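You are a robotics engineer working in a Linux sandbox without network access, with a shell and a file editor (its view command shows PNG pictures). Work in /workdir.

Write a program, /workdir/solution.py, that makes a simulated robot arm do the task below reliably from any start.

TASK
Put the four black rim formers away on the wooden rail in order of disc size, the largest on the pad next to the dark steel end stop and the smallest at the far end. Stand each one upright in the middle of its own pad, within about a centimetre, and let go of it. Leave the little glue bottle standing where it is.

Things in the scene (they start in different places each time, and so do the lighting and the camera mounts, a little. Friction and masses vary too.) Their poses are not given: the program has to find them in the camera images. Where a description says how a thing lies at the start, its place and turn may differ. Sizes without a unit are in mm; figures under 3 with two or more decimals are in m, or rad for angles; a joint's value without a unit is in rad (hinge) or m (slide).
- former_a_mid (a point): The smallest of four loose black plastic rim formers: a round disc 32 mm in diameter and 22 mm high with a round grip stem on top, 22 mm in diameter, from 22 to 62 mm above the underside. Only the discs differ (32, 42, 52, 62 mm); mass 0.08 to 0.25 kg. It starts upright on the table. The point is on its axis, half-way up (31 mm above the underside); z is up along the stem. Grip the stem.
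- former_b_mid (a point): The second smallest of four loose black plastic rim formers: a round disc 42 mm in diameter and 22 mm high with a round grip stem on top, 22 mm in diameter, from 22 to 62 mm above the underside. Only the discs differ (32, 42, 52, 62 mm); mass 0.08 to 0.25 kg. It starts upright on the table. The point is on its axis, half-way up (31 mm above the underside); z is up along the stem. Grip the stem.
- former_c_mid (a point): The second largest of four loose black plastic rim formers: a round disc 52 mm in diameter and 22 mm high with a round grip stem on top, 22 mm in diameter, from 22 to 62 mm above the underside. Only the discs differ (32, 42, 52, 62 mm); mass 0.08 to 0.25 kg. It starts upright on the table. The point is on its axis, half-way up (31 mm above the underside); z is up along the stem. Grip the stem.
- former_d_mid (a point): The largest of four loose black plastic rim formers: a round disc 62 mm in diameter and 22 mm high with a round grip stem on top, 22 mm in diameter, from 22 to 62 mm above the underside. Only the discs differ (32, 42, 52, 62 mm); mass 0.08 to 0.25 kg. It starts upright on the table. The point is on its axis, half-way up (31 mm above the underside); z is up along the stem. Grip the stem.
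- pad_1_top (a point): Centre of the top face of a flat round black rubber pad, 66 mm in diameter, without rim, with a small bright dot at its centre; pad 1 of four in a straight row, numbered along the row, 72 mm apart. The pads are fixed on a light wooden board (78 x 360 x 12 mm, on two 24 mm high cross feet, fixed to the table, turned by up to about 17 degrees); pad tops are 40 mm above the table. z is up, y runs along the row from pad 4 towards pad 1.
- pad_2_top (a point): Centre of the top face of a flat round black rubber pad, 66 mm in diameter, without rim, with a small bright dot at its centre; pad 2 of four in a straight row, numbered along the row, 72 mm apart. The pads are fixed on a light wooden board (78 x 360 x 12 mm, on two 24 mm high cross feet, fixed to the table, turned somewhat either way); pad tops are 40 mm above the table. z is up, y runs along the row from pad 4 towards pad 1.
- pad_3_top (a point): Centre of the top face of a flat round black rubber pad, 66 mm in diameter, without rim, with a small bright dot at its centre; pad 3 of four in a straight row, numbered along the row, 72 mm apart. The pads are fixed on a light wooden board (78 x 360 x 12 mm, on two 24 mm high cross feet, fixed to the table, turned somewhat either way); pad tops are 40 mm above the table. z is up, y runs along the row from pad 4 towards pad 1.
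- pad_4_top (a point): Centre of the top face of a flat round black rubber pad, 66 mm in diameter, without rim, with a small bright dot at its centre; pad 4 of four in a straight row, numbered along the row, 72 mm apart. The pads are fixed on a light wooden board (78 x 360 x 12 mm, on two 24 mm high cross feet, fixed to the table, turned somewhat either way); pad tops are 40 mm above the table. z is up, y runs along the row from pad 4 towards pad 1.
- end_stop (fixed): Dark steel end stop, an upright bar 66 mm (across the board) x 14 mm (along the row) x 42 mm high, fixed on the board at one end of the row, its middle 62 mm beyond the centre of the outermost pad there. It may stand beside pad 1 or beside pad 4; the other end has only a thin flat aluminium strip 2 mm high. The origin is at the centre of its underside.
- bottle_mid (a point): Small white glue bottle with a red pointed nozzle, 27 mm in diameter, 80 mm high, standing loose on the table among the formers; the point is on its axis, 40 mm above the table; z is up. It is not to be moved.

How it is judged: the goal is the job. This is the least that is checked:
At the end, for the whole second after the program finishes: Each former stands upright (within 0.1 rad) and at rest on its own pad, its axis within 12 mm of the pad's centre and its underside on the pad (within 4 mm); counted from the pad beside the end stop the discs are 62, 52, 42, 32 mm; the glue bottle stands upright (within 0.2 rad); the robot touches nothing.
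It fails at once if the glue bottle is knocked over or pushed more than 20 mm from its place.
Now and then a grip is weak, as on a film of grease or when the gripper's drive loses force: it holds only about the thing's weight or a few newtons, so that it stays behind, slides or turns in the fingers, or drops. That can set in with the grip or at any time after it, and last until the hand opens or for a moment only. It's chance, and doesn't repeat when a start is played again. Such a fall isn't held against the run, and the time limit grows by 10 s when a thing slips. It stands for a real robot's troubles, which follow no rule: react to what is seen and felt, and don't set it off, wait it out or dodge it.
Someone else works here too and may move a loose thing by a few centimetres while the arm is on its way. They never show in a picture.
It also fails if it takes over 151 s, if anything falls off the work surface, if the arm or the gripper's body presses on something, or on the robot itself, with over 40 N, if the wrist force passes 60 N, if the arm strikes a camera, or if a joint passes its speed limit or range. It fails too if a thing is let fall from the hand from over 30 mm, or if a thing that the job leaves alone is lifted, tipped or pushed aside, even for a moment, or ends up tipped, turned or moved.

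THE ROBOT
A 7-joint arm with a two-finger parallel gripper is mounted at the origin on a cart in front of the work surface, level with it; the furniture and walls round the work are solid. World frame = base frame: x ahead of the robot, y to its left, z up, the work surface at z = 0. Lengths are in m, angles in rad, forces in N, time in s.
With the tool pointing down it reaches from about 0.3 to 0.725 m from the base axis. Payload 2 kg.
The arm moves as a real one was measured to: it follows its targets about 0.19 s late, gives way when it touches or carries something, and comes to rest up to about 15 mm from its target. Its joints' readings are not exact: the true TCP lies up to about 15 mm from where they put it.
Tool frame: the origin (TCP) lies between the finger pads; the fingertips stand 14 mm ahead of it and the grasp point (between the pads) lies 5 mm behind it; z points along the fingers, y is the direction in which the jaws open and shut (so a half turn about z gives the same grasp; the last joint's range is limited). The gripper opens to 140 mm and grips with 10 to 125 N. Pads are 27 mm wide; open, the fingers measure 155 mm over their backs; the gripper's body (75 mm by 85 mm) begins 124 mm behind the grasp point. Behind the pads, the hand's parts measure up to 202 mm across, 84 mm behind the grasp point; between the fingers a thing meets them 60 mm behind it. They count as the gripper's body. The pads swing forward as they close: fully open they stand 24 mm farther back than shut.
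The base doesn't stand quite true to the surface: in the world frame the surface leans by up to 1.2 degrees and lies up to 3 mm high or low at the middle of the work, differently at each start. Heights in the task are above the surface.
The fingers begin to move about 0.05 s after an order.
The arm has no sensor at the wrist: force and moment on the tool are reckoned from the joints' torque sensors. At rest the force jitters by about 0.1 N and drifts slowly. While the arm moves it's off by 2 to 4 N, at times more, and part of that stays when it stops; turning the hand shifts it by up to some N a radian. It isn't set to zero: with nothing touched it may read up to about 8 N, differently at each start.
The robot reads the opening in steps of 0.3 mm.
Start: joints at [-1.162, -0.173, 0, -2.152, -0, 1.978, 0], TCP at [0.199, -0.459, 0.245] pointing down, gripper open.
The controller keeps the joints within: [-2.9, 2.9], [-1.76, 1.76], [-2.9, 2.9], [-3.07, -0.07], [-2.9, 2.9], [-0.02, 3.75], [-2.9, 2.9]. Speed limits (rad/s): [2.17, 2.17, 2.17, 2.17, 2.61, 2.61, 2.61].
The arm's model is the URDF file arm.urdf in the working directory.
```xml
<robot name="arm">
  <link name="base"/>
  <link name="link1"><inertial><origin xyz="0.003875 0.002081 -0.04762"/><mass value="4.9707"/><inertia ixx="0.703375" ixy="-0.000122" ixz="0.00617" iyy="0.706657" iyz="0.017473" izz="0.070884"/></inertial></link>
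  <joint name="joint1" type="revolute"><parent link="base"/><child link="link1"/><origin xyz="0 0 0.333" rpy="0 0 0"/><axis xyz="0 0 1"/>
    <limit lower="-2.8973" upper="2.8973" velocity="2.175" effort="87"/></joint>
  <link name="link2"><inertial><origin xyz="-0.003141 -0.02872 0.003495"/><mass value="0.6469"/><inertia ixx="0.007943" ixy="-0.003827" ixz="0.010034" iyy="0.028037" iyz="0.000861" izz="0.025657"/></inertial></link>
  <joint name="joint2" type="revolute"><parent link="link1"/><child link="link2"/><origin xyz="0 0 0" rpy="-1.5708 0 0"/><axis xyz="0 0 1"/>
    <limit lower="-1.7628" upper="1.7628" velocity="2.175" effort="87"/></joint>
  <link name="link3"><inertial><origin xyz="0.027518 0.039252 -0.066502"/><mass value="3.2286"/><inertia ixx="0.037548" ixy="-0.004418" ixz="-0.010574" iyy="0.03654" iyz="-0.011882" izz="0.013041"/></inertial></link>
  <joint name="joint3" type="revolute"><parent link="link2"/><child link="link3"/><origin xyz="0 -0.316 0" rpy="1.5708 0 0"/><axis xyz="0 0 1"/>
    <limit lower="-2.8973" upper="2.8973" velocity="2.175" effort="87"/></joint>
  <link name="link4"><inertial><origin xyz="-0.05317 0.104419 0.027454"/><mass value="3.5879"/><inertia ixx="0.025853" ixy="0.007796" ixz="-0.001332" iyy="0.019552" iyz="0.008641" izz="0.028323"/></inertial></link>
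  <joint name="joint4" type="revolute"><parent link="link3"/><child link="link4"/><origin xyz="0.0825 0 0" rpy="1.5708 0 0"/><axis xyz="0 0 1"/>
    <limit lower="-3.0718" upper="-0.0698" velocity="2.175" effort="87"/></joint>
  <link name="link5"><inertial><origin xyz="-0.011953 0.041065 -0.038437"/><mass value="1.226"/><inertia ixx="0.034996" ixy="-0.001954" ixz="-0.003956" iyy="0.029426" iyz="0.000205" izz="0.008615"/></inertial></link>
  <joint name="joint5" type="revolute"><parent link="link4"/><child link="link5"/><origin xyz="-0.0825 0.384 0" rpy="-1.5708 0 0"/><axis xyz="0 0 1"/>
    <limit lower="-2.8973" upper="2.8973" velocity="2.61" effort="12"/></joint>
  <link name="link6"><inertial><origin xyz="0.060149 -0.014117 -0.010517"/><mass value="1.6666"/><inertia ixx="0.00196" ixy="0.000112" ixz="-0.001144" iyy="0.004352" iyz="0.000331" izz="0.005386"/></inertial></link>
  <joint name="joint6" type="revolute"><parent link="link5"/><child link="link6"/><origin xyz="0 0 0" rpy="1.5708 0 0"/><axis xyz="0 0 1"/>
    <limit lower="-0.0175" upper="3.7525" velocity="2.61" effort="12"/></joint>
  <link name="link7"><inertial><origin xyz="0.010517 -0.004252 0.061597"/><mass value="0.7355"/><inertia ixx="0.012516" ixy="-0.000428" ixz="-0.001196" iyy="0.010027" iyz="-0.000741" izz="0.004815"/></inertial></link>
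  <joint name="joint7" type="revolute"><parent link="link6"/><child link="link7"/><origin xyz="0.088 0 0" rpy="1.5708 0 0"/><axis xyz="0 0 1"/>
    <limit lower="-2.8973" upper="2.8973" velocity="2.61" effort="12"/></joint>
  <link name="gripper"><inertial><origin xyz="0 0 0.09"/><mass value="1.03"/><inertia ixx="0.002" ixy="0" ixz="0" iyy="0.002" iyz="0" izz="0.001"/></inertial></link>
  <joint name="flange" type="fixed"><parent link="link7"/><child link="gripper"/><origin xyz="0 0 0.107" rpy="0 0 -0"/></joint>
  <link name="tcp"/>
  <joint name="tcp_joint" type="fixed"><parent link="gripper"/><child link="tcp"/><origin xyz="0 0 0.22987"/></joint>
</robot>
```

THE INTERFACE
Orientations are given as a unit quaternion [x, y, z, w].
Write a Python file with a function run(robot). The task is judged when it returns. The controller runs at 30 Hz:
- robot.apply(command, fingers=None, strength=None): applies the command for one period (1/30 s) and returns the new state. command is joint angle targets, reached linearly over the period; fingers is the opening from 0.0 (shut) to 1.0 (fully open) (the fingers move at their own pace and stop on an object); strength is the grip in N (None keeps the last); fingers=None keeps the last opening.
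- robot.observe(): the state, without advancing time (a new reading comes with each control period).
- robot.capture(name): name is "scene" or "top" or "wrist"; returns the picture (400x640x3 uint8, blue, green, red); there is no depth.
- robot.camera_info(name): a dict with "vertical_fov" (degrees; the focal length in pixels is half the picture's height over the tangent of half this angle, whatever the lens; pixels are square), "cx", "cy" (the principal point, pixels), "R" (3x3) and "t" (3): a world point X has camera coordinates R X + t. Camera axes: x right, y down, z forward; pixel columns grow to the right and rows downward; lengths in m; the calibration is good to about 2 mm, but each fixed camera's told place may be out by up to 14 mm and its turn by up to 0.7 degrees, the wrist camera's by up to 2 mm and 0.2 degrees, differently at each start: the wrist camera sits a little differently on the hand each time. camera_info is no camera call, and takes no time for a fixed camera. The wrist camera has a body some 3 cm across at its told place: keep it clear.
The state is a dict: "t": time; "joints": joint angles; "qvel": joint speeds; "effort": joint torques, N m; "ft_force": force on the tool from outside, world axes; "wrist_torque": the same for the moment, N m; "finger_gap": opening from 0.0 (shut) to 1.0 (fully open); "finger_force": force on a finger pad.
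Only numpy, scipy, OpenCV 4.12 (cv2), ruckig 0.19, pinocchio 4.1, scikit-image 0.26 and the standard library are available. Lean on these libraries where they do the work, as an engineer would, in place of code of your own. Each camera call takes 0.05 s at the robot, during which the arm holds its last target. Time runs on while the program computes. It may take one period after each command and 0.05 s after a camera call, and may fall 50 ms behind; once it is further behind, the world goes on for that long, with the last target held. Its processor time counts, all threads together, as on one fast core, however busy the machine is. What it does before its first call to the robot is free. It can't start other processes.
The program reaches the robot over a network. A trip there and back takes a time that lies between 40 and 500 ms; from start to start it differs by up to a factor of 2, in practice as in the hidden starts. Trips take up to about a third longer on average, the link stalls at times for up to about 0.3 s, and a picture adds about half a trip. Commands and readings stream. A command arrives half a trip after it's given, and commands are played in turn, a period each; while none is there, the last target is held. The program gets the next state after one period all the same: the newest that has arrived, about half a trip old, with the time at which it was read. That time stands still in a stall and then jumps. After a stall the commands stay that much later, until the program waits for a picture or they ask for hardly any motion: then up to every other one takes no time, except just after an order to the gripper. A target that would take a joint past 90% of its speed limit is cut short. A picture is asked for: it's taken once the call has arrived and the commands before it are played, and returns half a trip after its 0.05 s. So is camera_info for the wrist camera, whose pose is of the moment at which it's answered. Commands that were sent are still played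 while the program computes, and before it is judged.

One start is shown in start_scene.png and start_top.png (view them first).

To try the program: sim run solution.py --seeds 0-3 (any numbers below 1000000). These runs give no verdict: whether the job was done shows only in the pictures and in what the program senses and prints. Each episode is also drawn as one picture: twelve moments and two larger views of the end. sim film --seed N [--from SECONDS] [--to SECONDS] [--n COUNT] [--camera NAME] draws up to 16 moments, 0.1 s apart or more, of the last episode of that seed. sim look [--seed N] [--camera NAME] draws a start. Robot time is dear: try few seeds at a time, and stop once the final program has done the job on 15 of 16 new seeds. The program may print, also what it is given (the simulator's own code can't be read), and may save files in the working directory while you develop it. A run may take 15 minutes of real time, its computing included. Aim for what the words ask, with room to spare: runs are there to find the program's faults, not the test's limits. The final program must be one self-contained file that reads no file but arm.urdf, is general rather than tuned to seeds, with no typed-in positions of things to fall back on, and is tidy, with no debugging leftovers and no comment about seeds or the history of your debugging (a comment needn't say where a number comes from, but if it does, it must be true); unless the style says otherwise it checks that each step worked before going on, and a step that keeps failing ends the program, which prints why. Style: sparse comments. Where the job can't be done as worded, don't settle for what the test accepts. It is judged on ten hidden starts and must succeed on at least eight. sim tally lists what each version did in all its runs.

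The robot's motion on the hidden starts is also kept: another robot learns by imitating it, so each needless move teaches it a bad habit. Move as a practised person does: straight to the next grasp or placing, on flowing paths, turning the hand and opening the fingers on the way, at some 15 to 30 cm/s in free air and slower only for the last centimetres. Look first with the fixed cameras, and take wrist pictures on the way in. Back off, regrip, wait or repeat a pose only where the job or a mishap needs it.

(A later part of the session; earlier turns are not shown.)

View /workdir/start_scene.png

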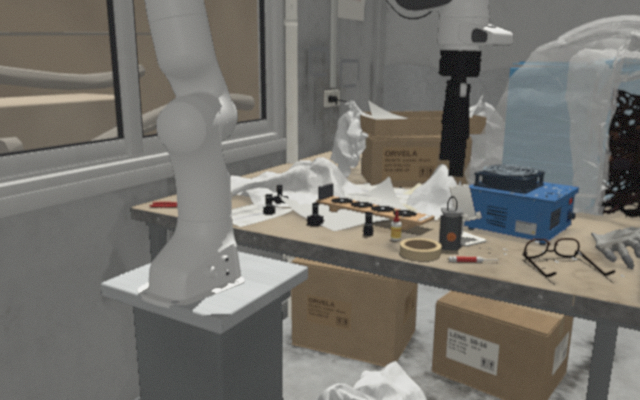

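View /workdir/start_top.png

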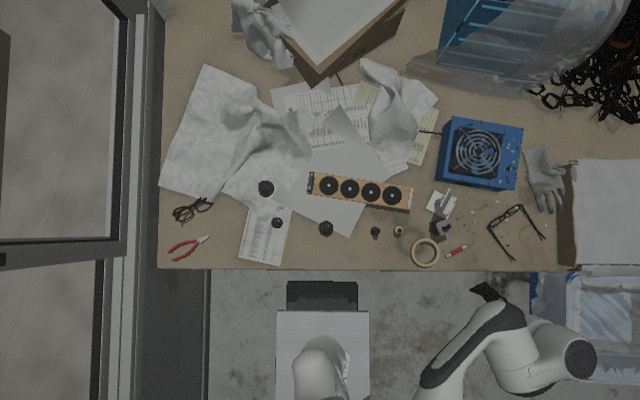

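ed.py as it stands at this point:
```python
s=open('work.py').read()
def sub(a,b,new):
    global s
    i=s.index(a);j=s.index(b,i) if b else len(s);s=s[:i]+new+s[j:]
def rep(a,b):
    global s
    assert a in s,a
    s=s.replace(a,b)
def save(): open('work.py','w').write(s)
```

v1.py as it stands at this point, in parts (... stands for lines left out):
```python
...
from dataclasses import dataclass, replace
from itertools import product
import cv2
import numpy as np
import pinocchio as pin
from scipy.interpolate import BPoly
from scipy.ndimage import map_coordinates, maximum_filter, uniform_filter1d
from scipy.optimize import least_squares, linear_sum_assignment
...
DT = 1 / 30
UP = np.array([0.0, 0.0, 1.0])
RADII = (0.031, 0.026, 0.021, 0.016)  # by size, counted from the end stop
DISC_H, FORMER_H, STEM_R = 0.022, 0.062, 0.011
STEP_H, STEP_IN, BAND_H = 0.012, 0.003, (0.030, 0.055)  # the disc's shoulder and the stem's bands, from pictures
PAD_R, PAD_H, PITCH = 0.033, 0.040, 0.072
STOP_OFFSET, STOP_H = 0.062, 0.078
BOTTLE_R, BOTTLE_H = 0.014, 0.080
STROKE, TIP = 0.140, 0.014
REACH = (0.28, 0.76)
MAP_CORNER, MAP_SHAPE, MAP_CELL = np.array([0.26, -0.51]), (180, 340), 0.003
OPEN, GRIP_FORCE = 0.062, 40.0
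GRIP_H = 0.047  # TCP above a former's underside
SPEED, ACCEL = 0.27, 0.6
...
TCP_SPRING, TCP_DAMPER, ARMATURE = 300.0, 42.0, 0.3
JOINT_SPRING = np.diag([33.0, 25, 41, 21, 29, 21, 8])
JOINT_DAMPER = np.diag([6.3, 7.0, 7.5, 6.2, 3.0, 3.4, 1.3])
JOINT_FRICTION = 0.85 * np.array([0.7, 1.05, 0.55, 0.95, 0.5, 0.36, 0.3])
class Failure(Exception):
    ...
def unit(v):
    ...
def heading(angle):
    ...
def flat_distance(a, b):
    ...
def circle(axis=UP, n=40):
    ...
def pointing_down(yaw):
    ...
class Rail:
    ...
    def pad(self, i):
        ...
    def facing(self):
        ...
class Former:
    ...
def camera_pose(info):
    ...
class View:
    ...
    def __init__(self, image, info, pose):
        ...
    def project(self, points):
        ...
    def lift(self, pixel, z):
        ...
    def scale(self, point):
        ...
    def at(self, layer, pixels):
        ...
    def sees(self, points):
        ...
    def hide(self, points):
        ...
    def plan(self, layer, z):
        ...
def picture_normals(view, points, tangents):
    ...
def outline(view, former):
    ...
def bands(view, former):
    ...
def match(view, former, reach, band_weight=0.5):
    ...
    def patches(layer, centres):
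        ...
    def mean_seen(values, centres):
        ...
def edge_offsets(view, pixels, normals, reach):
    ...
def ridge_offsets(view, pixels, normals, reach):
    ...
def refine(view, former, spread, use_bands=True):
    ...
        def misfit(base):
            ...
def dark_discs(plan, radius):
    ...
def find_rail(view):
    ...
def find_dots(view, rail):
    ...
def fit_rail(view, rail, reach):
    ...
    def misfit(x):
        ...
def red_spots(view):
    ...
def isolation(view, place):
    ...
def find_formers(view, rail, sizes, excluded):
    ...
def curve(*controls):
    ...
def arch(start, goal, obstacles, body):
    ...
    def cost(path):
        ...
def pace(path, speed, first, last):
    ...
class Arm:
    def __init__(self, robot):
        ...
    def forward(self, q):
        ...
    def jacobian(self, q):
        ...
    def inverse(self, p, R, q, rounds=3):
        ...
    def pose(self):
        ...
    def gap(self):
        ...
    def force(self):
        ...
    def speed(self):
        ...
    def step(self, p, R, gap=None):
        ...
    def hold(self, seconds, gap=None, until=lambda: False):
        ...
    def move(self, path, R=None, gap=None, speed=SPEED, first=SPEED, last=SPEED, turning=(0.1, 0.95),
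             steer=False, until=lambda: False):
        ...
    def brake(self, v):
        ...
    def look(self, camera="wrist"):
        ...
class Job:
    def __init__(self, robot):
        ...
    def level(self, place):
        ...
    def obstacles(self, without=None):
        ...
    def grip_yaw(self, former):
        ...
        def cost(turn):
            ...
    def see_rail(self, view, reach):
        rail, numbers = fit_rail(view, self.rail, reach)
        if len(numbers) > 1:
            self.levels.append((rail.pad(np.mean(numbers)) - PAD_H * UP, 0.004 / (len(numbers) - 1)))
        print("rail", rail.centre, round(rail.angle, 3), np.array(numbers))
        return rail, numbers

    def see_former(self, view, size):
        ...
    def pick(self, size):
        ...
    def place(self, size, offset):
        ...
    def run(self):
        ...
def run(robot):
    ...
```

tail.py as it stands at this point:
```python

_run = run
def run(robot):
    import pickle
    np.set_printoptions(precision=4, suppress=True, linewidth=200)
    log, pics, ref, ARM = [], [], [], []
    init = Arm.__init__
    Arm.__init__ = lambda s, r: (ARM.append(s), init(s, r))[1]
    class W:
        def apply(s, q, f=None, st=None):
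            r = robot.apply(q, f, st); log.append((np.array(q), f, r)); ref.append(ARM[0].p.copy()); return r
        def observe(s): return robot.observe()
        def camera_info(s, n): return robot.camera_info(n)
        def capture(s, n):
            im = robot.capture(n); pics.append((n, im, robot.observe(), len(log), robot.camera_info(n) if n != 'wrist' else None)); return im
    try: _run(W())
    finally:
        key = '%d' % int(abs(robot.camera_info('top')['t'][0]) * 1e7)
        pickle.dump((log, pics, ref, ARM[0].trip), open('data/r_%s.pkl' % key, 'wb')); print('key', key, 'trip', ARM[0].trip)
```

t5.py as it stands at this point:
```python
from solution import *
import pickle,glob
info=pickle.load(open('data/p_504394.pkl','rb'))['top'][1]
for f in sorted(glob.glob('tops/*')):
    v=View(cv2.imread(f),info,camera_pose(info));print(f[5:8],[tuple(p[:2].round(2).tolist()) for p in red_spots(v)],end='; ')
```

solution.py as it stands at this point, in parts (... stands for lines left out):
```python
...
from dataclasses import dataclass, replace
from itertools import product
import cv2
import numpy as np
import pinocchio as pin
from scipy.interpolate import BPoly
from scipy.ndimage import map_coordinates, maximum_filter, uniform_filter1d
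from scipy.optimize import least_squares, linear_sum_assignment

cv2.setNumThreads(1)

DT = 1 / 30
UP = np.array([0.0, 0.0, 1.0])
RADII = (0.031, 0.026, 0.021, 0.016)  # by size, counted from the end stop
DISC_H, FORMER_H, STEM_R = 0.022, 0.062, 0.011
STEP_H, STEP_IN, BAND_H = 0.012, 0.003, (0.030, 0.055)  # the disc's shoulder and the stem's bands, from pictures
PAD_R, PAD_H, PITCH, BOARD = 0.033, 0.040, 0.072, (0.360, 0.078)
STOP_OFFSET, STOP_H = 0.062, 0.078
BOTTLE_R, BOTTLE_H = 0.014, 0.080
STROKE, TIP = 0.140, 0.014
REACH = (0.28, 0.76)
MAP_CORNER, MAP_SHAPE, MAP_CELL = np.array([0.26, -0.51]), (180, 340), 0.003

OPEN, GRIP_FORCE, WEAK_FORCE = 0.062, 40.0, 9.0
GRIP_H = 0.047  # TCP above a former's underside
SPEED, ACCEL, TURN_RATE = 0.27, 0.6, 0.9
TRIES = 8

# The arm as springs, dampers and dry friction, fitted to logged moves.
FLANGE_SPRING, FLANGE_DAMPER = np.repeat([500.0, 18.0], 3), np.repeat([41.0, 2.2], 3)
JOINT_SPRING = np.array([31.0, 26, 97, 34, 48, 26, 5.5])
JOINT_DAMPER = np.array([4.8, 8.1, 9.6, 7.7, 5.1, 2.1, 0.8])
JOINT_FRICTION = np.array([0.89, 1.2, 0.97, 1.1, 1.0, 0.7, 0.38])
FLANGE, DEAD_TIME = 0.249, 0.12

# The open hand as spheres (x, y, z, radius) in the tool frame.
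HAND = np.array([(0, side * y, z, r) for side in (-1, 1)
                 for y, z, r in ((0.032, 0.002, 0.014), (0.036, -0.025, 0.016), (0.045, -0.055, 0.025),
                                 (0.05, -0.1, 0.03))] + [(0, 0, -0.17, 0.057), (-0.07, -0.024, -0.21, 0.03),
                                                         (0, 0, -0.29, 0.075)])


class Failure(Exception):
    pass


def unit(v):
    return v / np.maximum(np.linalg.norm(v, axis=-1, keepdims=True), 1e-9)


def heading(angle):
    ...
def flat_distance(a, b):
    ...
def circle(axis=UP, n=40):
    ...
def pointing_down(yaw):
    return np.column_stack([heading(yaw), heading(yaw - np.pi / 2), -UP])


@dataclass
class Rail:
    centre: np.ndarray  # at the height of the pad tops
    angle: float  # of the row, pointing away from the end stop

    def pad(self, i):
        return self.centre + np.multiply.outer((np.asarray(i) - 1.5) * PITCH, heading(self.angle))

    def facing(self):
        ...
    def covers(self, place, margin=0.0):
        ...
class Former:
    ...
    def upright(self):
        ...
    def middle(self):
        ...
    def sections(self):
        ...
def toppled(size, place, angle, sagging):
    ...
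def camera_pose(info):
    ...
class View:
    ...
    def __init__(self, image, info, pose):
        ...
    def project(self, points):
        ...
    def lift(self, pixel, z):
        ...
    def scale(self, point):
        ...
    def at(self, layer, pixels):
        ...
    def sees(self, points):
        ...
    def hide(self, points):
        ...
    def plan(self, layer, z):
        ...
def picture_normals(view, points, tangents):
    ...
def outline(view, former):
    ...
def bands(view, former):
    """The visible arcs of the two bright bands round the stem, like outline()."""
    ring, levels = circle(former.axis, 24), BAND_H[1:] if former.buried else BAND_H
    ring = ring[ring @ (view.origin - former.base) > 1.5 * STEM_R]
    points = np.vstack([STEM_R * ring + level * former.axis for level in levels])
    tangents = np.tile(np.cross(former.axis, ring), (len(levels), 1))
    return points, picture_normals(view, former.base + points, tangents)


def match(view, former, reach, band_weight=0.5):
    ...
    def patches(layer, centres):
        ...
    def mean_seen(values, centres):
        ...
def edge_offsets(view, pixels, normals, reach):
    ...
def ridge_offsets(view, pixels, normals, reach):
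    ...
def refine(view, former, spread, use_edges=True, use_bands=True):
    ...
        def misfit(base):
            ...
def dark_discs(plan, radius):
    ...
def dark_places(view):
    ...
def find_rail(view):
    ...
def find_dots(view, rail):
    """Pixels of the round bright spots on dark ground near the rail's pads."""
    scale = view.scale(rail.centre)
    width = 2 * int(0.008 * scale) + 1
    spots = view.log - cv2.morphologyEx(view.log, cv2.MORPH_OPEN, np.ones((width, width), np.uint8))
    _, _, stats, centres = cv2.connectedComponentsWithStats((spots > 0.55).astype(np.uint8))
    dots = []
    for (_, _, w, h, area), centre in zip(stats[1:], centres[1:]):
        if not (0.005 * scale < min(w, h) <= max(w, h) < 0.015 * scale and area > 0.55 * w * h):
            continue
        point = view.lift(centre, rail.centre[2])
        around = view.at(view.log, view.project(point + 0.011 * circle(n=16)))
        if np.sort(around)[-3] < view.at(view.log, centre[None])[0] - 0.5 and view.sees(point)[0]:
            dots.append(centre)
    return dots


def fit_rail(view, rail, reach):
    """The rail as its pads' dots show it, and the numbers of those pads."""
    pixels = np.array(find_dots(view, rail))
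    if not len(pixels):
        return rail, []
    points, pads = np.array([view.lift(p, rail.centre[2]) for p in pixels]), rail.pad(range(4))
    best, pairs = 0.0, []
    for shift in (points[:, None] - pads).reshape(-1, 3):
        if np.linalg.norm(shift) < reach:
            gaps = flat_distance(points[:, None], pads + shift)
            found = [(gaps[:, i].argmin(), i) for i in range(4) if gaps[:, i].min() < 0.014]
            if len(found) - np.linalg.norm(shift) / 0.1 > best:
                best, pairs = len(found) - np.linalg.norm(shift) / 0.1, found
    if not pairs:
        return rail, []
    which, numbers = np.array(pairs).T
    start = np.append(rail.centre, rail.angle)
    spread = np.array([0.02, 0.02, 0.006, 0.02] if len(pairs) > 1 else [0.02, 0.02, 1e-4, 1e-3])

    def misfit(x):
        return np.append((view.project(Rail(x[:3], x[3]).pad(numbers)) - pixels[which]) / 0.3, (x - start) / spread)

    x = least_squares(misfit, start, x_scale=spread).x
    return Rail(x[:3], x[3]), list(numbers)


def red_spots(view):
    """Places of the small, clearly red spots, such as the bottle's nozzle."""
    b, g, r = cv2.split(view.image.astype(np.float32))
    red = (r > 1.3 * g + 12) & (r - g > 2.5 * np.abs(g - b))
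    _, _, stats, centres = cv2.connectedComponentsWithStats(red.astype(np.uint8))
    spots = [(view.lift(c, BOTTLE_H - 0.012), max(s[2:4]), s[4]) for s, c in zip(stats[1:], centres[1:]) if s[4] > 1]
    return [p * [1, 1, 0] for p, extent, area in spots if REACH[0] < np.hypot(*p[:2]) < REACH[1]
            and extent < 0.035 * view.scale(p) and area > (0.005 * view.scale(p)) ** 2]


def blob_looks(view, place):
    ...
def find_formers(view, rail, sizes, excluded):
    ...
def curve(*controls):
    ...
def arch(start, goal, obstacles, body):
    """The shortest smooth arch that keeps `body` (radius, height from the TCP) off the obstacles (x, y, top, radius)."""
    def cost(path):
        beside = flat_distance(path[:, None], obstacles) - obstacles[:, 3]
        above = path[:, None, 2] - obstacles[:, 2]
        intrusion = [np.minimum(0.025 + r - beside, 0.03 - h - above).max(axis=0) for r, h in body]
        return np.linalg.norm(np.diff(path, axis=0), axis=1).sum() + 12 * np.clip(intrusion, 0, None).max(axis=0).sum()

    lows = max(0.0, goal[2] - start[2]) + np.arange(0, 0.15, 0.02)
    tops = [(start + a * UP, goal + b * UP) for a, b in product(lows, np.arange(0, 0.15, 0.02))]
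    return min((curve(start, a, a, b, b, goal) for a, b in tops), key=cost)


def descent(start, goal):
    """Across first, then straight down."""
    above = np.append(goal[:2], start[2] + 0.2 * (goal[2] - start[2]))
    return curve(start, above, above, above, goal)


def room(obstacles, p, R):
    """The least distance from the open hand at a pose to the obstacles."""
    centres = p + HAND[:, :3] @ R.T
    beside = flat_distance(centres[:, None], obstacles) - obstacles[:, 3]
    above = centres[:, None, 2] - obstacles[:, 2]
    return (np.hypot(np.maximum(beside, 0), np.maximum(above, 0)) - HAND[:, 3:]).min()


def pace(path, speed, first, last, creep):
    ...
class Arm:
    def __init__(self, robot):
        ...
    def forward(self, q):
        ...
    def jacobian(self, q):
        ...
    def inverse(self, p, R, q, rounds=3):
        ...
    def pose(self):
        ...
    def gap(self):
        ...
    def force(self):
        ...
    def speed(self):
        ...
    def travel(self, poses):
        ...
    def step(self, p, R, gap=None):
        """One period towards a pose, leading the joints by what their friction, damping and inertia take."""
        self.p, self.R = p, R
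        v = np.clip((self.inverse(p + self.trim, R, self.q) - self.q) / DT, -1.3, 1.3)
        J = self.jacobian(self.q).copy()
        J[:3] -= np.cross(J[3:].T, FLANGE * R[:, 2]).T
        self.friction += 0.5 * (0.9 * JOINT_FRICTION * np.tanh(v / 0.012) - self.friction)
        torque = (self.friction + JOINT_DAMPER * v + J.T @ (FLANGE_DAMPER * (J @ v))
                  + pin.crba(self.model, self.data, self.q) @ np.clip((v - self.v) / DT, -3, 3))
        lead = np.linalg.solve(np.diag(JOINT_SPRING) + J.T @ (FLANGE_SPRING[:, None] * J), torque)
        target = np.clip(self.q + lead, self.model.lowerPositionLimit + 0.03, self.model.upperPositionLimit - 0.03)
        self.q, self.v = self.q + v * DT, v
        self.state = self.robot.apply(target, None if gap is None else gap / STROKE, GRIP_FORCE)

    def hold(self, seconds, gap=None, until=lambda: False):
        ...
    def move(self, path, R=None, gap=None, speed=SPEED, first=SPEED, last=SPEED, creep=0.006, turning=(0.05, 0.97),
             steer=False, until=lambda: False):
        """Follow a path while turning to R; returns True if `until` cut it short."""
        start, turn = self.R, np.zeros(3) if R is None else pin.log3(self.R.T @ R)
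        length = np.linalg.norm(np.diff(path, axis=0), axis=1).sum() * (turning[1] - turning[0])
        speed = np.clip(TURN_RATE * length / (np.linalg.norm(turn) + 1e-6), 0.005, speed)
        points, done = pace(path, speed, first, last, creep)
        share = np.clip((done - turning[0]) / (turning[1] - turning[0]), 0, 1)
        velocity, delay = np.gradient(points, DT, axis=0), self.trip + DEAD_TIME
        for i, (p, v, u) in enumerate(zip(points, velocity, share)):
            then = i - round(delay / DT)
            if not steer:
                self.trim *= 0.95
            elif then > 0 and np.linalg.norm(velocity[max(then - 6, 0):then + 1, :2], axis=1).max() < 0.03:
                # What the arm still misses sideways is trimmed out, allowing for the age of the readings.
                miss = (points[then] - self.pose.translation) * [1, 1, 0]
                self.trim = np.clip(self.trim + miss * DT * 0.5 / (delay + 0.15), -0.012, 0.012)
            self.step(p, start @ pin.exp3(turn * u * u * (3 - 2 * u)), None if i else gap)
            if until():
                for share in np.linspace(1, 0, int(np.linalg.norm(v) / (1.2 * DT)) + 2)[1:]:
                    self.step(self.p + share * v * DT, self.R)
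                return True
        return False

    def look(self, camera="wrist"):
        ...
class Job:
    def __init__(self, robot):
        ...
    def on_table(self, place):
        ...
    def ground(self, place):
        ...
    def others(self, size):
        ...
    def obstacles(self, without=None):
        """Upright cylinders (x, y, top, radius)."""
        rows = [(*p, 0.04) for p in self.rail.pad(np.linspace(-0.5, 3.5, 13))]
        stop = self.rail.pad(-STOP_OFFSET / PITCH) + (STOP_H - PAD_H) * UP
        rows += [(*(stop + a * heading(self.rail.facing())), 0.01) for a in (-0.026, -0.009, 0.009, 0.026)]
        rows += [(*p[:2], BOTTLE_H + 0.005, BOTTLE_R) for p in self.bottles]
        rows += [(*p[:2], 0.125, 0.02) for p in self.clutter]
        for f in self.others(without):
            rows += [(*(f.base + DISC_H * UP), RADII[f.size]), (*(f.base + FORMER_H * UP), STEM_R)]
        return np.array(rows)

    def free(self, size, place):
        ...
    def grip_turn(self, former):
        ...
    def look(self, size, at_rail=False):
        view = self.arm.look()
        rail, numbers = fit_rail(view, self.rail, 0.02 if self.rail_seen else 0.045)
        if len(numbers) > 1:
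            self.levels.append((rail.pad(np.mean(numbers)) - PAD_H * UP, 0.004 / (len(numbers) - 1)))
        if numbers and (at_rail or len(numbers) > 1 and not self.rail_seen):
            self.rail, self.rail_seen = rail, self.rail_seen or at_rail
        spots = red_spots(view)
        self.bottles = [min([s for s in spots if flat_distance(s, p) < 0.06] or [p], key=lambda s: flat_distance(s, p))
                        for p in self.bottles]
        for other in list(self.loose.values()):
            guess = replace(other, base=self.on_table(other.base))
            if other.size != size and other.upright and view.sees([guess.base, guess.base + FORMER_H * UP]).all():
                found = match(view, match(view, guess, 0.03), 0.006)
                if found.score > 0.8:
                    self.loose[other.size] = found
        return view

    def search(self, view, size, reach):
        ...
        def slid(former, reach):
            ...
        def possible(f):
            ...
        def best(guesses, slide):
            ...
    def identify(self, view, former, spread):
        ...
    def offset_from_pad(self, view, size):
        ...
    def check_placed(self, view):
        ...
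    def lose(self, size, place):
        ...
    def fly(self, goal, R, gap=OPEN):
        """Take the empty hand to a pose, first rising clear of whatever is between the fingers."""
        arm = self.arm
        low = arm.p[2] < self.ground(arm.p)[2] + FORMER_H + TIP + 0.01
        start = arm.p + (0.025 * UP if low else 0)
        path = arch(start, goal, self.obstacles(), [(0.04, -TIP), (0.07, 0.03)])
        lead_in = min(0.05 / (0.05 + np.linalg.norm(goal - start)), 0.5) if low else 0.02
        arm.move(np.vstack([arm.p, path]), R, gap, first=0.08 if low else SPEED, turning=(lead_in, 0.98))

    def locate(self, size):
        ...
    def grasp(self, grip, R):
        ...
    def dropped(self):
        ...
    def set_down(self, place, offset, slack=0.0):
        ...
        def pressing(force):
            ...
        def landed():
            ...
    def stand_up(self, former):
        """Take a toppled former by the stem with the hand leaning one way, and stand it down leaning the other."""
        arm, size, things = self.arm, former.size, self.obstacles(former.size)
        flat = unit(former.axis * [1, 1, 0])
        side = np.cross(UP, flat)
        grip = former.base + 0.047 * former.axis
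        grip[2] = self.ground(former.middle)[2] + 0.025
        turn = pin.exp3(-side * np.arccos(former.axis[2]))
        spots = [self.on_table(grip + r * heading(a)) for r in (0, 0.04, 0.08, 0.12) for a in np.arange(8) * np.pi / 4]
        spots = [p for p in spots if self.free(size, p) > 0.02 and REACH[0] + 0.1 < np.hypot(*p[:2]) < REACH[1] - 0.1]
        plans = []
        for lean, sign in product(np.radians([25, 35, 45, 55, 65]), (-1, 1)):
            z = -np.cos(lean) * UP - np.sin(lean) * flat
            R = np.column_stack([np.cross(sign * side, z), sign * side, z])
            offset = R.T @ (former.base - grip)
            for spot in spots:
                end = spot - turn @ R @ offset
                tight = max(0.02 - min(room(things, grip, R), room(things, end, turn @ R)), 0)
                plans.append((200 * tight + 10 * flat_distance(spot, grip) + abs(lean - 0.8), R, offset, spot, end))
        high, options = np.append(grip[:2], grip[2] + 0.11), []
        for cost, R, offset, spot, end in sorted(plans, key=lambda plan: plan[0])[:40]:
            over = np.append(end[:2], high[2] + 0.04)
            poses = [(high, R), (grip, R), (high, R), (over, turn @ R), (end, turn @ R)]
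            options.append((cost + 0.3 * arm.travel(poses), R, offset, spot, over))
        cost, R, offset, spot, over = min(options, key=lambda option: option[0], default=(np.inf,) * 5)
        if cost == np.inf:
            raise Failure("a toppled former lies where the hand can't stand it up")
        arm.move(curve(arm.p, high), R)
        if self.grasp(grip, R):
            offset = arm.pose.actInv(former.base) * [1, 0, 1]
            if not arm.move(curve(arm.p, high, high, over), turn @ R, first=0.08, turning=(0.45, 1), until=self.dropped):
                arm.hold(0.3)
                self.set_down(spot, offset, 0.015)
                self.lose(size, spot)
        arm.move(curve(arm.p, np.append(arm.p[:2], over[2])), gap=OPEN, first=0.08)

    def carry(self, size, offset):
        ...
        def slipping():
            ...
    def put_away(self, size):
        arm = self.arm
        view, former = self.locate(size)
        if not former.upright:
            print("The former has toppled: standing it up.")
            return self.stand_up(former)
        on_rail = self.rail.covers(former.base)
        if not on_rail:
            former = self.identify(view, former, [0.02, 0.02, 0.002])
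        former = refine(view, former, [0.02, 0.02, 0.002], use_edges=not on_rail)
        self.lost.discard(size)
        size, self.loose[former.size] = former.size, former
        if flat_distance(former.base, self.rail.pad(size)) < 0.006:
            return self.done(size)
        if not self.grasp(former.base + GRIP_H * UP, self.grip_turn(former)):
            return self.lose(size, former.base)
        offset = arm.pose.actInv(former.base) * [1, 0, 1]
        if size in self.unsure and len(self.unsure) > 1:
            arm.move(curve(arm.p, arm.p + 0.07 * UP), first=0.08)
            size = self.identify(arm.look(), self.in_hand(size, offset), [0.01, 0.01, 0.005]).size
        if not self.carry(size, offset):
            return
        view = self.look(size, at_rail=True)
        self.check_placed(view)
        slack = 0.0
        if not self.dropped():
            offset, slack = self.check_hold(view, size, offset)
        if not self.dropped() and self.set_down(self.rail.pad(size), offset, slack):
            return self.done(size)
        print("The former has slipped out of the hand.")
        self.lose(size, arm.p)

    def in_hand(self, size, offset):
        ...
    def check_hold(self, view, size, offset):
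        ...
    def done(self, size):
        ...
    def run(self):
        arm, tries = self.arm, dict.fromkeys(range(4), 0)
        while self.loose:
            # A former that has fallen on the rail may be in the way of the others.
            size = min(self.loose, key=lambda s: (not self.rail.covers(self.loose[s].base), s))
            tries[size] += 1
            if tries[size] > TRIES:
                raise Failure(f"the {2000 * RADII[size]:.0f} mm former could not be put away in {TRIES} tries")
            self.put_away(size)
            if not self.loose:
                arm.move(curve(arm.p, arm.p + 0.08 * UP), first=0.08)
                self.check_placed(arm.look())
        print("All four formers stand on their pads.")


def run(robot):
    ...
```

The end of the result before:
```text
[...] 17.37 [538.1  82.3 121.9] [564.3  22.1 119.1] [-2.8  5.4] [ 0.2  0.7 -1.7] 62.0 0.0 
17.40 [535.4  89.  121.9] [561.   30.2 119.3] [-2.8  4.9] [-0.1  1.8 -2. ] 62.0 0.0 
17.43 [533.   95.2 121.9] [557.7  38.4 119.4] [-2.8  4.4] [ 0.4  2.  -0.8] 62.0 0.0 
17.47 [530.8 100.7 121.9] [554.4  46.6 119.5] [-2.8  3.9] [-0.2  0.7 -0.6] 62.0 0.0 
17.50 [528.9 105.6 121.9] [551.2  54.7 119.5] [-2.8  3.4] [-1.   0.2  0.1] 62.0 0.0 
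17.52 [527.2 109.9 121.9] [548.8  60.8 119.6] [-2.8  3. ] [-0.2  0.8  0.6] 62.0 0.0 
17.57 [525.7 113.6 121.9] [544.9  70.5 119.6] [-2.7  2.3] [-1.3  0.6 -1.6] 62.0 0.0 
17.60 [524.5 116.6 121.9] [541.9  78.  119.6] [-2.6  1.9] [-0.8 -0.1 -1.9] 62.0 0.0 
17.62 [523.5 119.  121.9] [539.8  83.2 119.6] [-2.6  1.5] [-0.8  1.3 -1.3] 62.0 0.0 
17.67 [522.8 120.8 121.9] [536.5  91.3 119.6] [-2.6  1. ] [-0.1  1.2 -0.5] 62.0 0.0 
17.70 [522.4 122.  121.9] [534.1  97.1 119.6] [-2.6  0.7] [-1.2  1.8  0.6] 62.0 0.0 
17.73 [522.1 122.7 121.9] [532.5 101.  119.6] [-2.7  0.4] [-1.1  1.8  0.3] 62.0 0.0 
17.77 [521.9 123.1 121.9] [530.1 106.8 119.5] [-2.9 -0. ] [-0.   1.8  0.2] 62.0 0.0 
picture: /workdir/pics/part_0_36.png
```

```bash
cd /workdir; python - <<'E'
from ed import *
sub("    def cost(path):","    lows =",'''    def cost(path):
        beside = flat_distance(path[:, None], obstacles) - obstacles[:, 3]
        above = path[:, None, 2] - obstacles[:, 2]
        intrusion = np.max([np.minimum(0.025 + r - beside, 0.035 - h - above) for r, h in body], axis=(0, 2))
        steps = np.diff(path, axis=0)
        return np.linalg.norm(steps, axis=1).sum() + 800 * intrusion[1:].clip(0) @ np.hypot(*steps[:, :2].T)

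''')
sub("        low = arm.p[2] <","        path = arch(start, goal, self.obstacles(), [(0.04",'''        clear = self.ground(arm.p)[2] + FORMER_H + TIP + 0.012
        low, start = arm.p[2] < clear, np.append(arm.p[:2], max(arm.p[2], clear))
''')
rep('''def room(obstacles, p, R):
    """The least distance from the open hand at a pose to the obstacles."""
    centres = p + HAND[:, :3] @ R.T''','''def room(obstacles, p, R, gap=OPEN):
    """The least distance from the hand at a pose to the obstacles."""
    centres = p + (HAND[:, :3] - np.outer(HAND[:, 4], [0, (OPEN - gap) / 2, 0])) @ R.T''')
rep("HAND[:, 3:]).min()","HAND[:, 3:4]).min()")
sub("# The open hand as spheres","\n\nclass Failure",'''# The open hand as spheres (x, y, z, radius, side of the finger) in the tool frame.
FINGER = ((0.032, 0.002, 0.014), (0.036, -0.025, 0.016), (0.045, -0.055, 0.025), (0.05, -0.1, 0.03))
HAND = np.array([(0, side * y, z, r, side) for side in (-1, 1) for y, z, r in FINGER]
                + [(0, 0, -0.17, 0.057, 0), (-0.07, -0.024, -0.21, 0.03, 0), (0, 0, -0.29, 0.075, 0)])
''')
rep("OPEN, GRIP_FORCE, WEAK_FORCE = 0.062, 40.0, 9.0","OPEN, NARROW, GRIP_FORCE, WEAK_FORCE = 0.062, 0.04, 40.0, 9.0")
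rep("SPEED, ACCEL, TURN_RATE = 0.27, 0.6, 0.9","SPEED, ACCEL, TURN_RATES = 0.27, 0.6, np.array([0.55, 0.55, 0.9])")
rep("np.clip(TURN_RATE * length / (np.linalg.norm(turn) + 1e-6), 0.005, speed)","np.clip(length / (np.linalg.norm(turn / TURN_RATES) + 1e-6), 0.002, speed)")
rep("        v = np.clip((self.inverse(p + self.trim, R, self.q) - self.q) / DT, -1.3, 1.3)\n","        v = (self.inverse(p + self.trim, R, self.q) - self.q) / DT\n        v /= max(1, np.abs(v / self.model.velocityLimit).max() / 0.65)\n")
rep("room(things, grip, R), room(things, end, turn @ R))","room(things, grip, R, NARROW), room(things, end, turn @ R))")
rep("arm.move(curve(arm.p, high), R)","arm.move(curve(arm.p, high), R, NARROW)")
rep('''            rows += [(*(f.base + DISC_H * UP), RADII[f.size]), (*(f.base + FORMER_H * UP), STEM_R)]''','''            if f.upright:
                rows += [(*(f.base + DISC_H * UP), RADII[f.size]), (*(f.base + FORMER_H * UP), STEM_R)]
            else:
                rows.append((*(f.middle + RADII[f.size] * UP), 0.04))''')
rep('''            print("The former has toppled: standing it up.")
            return self.stand_up(former)''','''            if not any(f.upright and flat_distance(f.base, former.middle) < 0.15 for f in self.loose.values()):
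                print("The former has toppled: standing it up.")
                self.stand_up(former)
            return''')
rep('''            # A former that has fallen on the rail may be in the way of the others.
            size = min(self.loose, key=lambda s: (not self.rail.covers(self.loose[s].base), s))''','''            # One that has fallen on the rail is in the way; a toppled one needs its neighbours out of the way.
            size = min(self.loose.values(), key=lambda f: (not f.upright, not self.rail.covers(f.base), f.size)).size''')
# rail with slope
rep("pointing away from the end stop\n","pointing away from the end stop\n    slope: float = 0.0\n")
rep("* PITCH, heading(self.angle))","* PITCH, heading(self.angle) + self.slope * UP)")
rep(" - 0.5 and view.sees(point)[0]:\n            dots.append(centre)",""" - 0.5:
            window = centre.round() + np.mgrid[-6:7, -6:7].reshape(2, -1).T
            weight = np.clip(view.at(view.raw, window) - np.median(around) - 0.3, 0, 0.4)
            dots.append(weight @ window / weight.sum())""")
rep("def fit_rail(view, rail, reach):","def fit_rail(view, rail, known):")
rep("if np.linalg.norm(shift) < reach:","if np.linalg.norm(shift) < (0.025 if known else 0.045):")
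sub("    start = np.append(rail.centre, rail.angle)","def red_spots",'''    start = np.append(rail.centre, [rail.angle, rail.slope])
    spread = np.array([0.02, 0.02, 0.002, 0.004, 0.005] if known else [0.02, 0.02, 0.01, 0.02, 0.02])

    def misfit(x):
        return np.append((view.project(Rail(x[:3], *x[3:]).pad(numbers)) - pixels[which]) / 0.15, (x - start) / spread)

    x = least_squares(misfit, start, x_scale=spread).x
    return Rail(x[:3], *x[3:]), list(numbers)


''')
rep("fit_rail(view, self.rail, 0.02 if self.rail_seen else 0.045)","fit_rail(view, self.rail, self.rail_seen)")
rep('round(rail.angle, 3), np','round(rail.angle, 3), round(rail.slope, 3), np')
rep("BAND_H = 0.012, 0.003, (0.030, 0.055)","BAND_H, BAND_R = 0.012, 0.003, (0.030, 0.055), 0.011")
rep("np.vstack([STEM_R * ring + level","np.vstack([BAND_R * ring + level")
save()
s=open('tail.py').read()
s=s.replace("ref.append(ARM[0].p.copy())","ref.append(ARM[0].p.copy())").replace("    class W:","""    snaps = []
    JOB = []; ji = Job.__init__; Job.__init__ = lambda s, r: (ji(s, r), JOB.append(s))[0]
    cur = [None]; pa = Job.put_away; Job.put_away = lambda s, k: (cur.__setitem__(0, k), pa(s, k))[1]
    mv = Arm.move
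    def move(s, *a, **k):
        snaps.append((len(log), cur[0], JOB[0].obstacles(cur[0]), JOB[0].obstacles())); return mv(s, *a, **k)
    Arm.move = move
    class W:""").replace("        key =","""        worst = {}
        for (i, size, ob, allob), nxt in zip(snaps, [s[0] for s in snaps[1:]] + [len(log)]):
            for q, f, r in log[i:nxt]:
                T = ARM[0].forward(r['joints']); gap = r['finger_gap'] * STROKE; held = r['finger_force'] > 3 and gap < .03
                c = {'hand': room(ob, T.translation, T.rotation, gap)}
                if held and T.rotation[2, 2] < -.99:
                    o = ob[13:] if JOB[0].rail.covers(T.translation) else ob
                    c['former'] = np.hypot((flat_distance(T.translation, o) - o[:, 3] - RADII[size]).clip(0), (T.translation[2] - GRIP_H - o[:, 2]).clip(0)).min()
                for k, v in c.items(): worst[k] = min(worst.get(k, (9,)), (round(float(v) * 1e3, 1) / 1e3, r['t']))
        print('clearance', worst, 'end', log[-1][2]['t'])
        key =""")
open('tail.py','w').write(s)
E
cat > replay.py <<'E'
import work,pickle
from work import *
np.set_printoptions(precision=4,suppress=True,linewidth=200)
D=pickle.load(open('data/p_504394.pkl','rb'))
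class Stub:
    def __init__(s): s.s=D['s']
    def observe(s): return s.s
    def camera_info(s,n): return D['wrist'][1]
    def capture(s,n): return s.im
st=Stub();arm=Arm(st);arm.hold=lambda *a:None
def views(key):
    for n,im,s,k,ci in pickle.load(open('data/r_%s.pkl'%key,'rb'))[1]:
        if n=='wrist': st.s=s;st.im=im;yield arm.look(),arm.pose,s
        else: yield View(im,ci,camera_pose(ci)),None,s
E
cat > t8.py <<'E'
from replay import *
L=[]
for key in (504394,15897,14017,452531):
    rail=None;known=False
    for v,T,s in views(key):
        if T is None: rail=rail or find_rail(v);continue
        if s['t']>40: break
        held=s['finger_force']>3
        if held:
            rail,n=fit_rail(v,rail,known);known=True;i=flat_distance(rail.pad(range(4)),T.translation).argmin();print(key,i,np.array(n),rail.pad(i),round(rail.slope,3))
        elif not rail.covers(T.translation,.03):
            f=max((match(v,match(v,Former(k,T.act(np.array([-.015,0,.125])),UP),.03),.005) for k in range(4)),key=lambda f:f.score)
            if f.score>.9: L.append((v,T,f))
for br in (.011,.0115,.012,.0125):
    work.BAND_R=br;E=[T.rotation.T@(refine(v,f,[.02,.02,1e-4],use_edges=False).base-refine(v,f,[.02,.02,1e-4],use_bands=False).base) for v,T,f in L]
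    print(br,len(E),np.mean(E,0)*1e3,np.std(E,0)*1e3)
E
python t8.py
```

```text
504394 0 [1 2 3] [ 0.6708 -0.033   0.0485] -0.003
504394 1 [2 3] [ 0.649  -0.101   0.0481] -0.001
504394 2 [3] [ 0.6262 -0.1715  0.048 ] -0.001
504394 3 [] [ 0.6048 -0.2403  0.0479] -0.001
15897 0 [1 2 3] [ 0.5531 -0.1192  0.044 ] 0.003
15897 1 [2 3] [ 0.5615 -0.0465  0.0452] 0.005
15897 2 [3] [0.5704 0.0266 0.0455] 0.005
14017 0 [1 2 3] [0.6555 0.0676 0.0489] 0.008
14017 1 [2 3] [ 0.638  -0.004   0.0501] 0.008
14017 2 [3] [ 0.6203 -0.0752  0.0507] 0.008
14017 3 [] [ 0.6026 -0.145   0.0512] 0.008
452531 0 [1 2 3] [ 0.6425 -0.1895  0.0422] -0.018
452531 1 [0 2 3] [ 0.6473 -0.1165  0.0436] -0.019
0.011 13 [-1.2235 -0.1577  0.0069] [0.5946 1.0589 0.0134]
0.0115 13 [-0.6856  0.089   0.005 ] [0.5754 1.08   0.0097]
0.012 13 [-0.1505  0.3721  0.0027] [0.5705 1.0999 0.0067]
0.0125 13 [0.4157 0.4967 0.0002] [0.6428 0.8428 0.0065]
```

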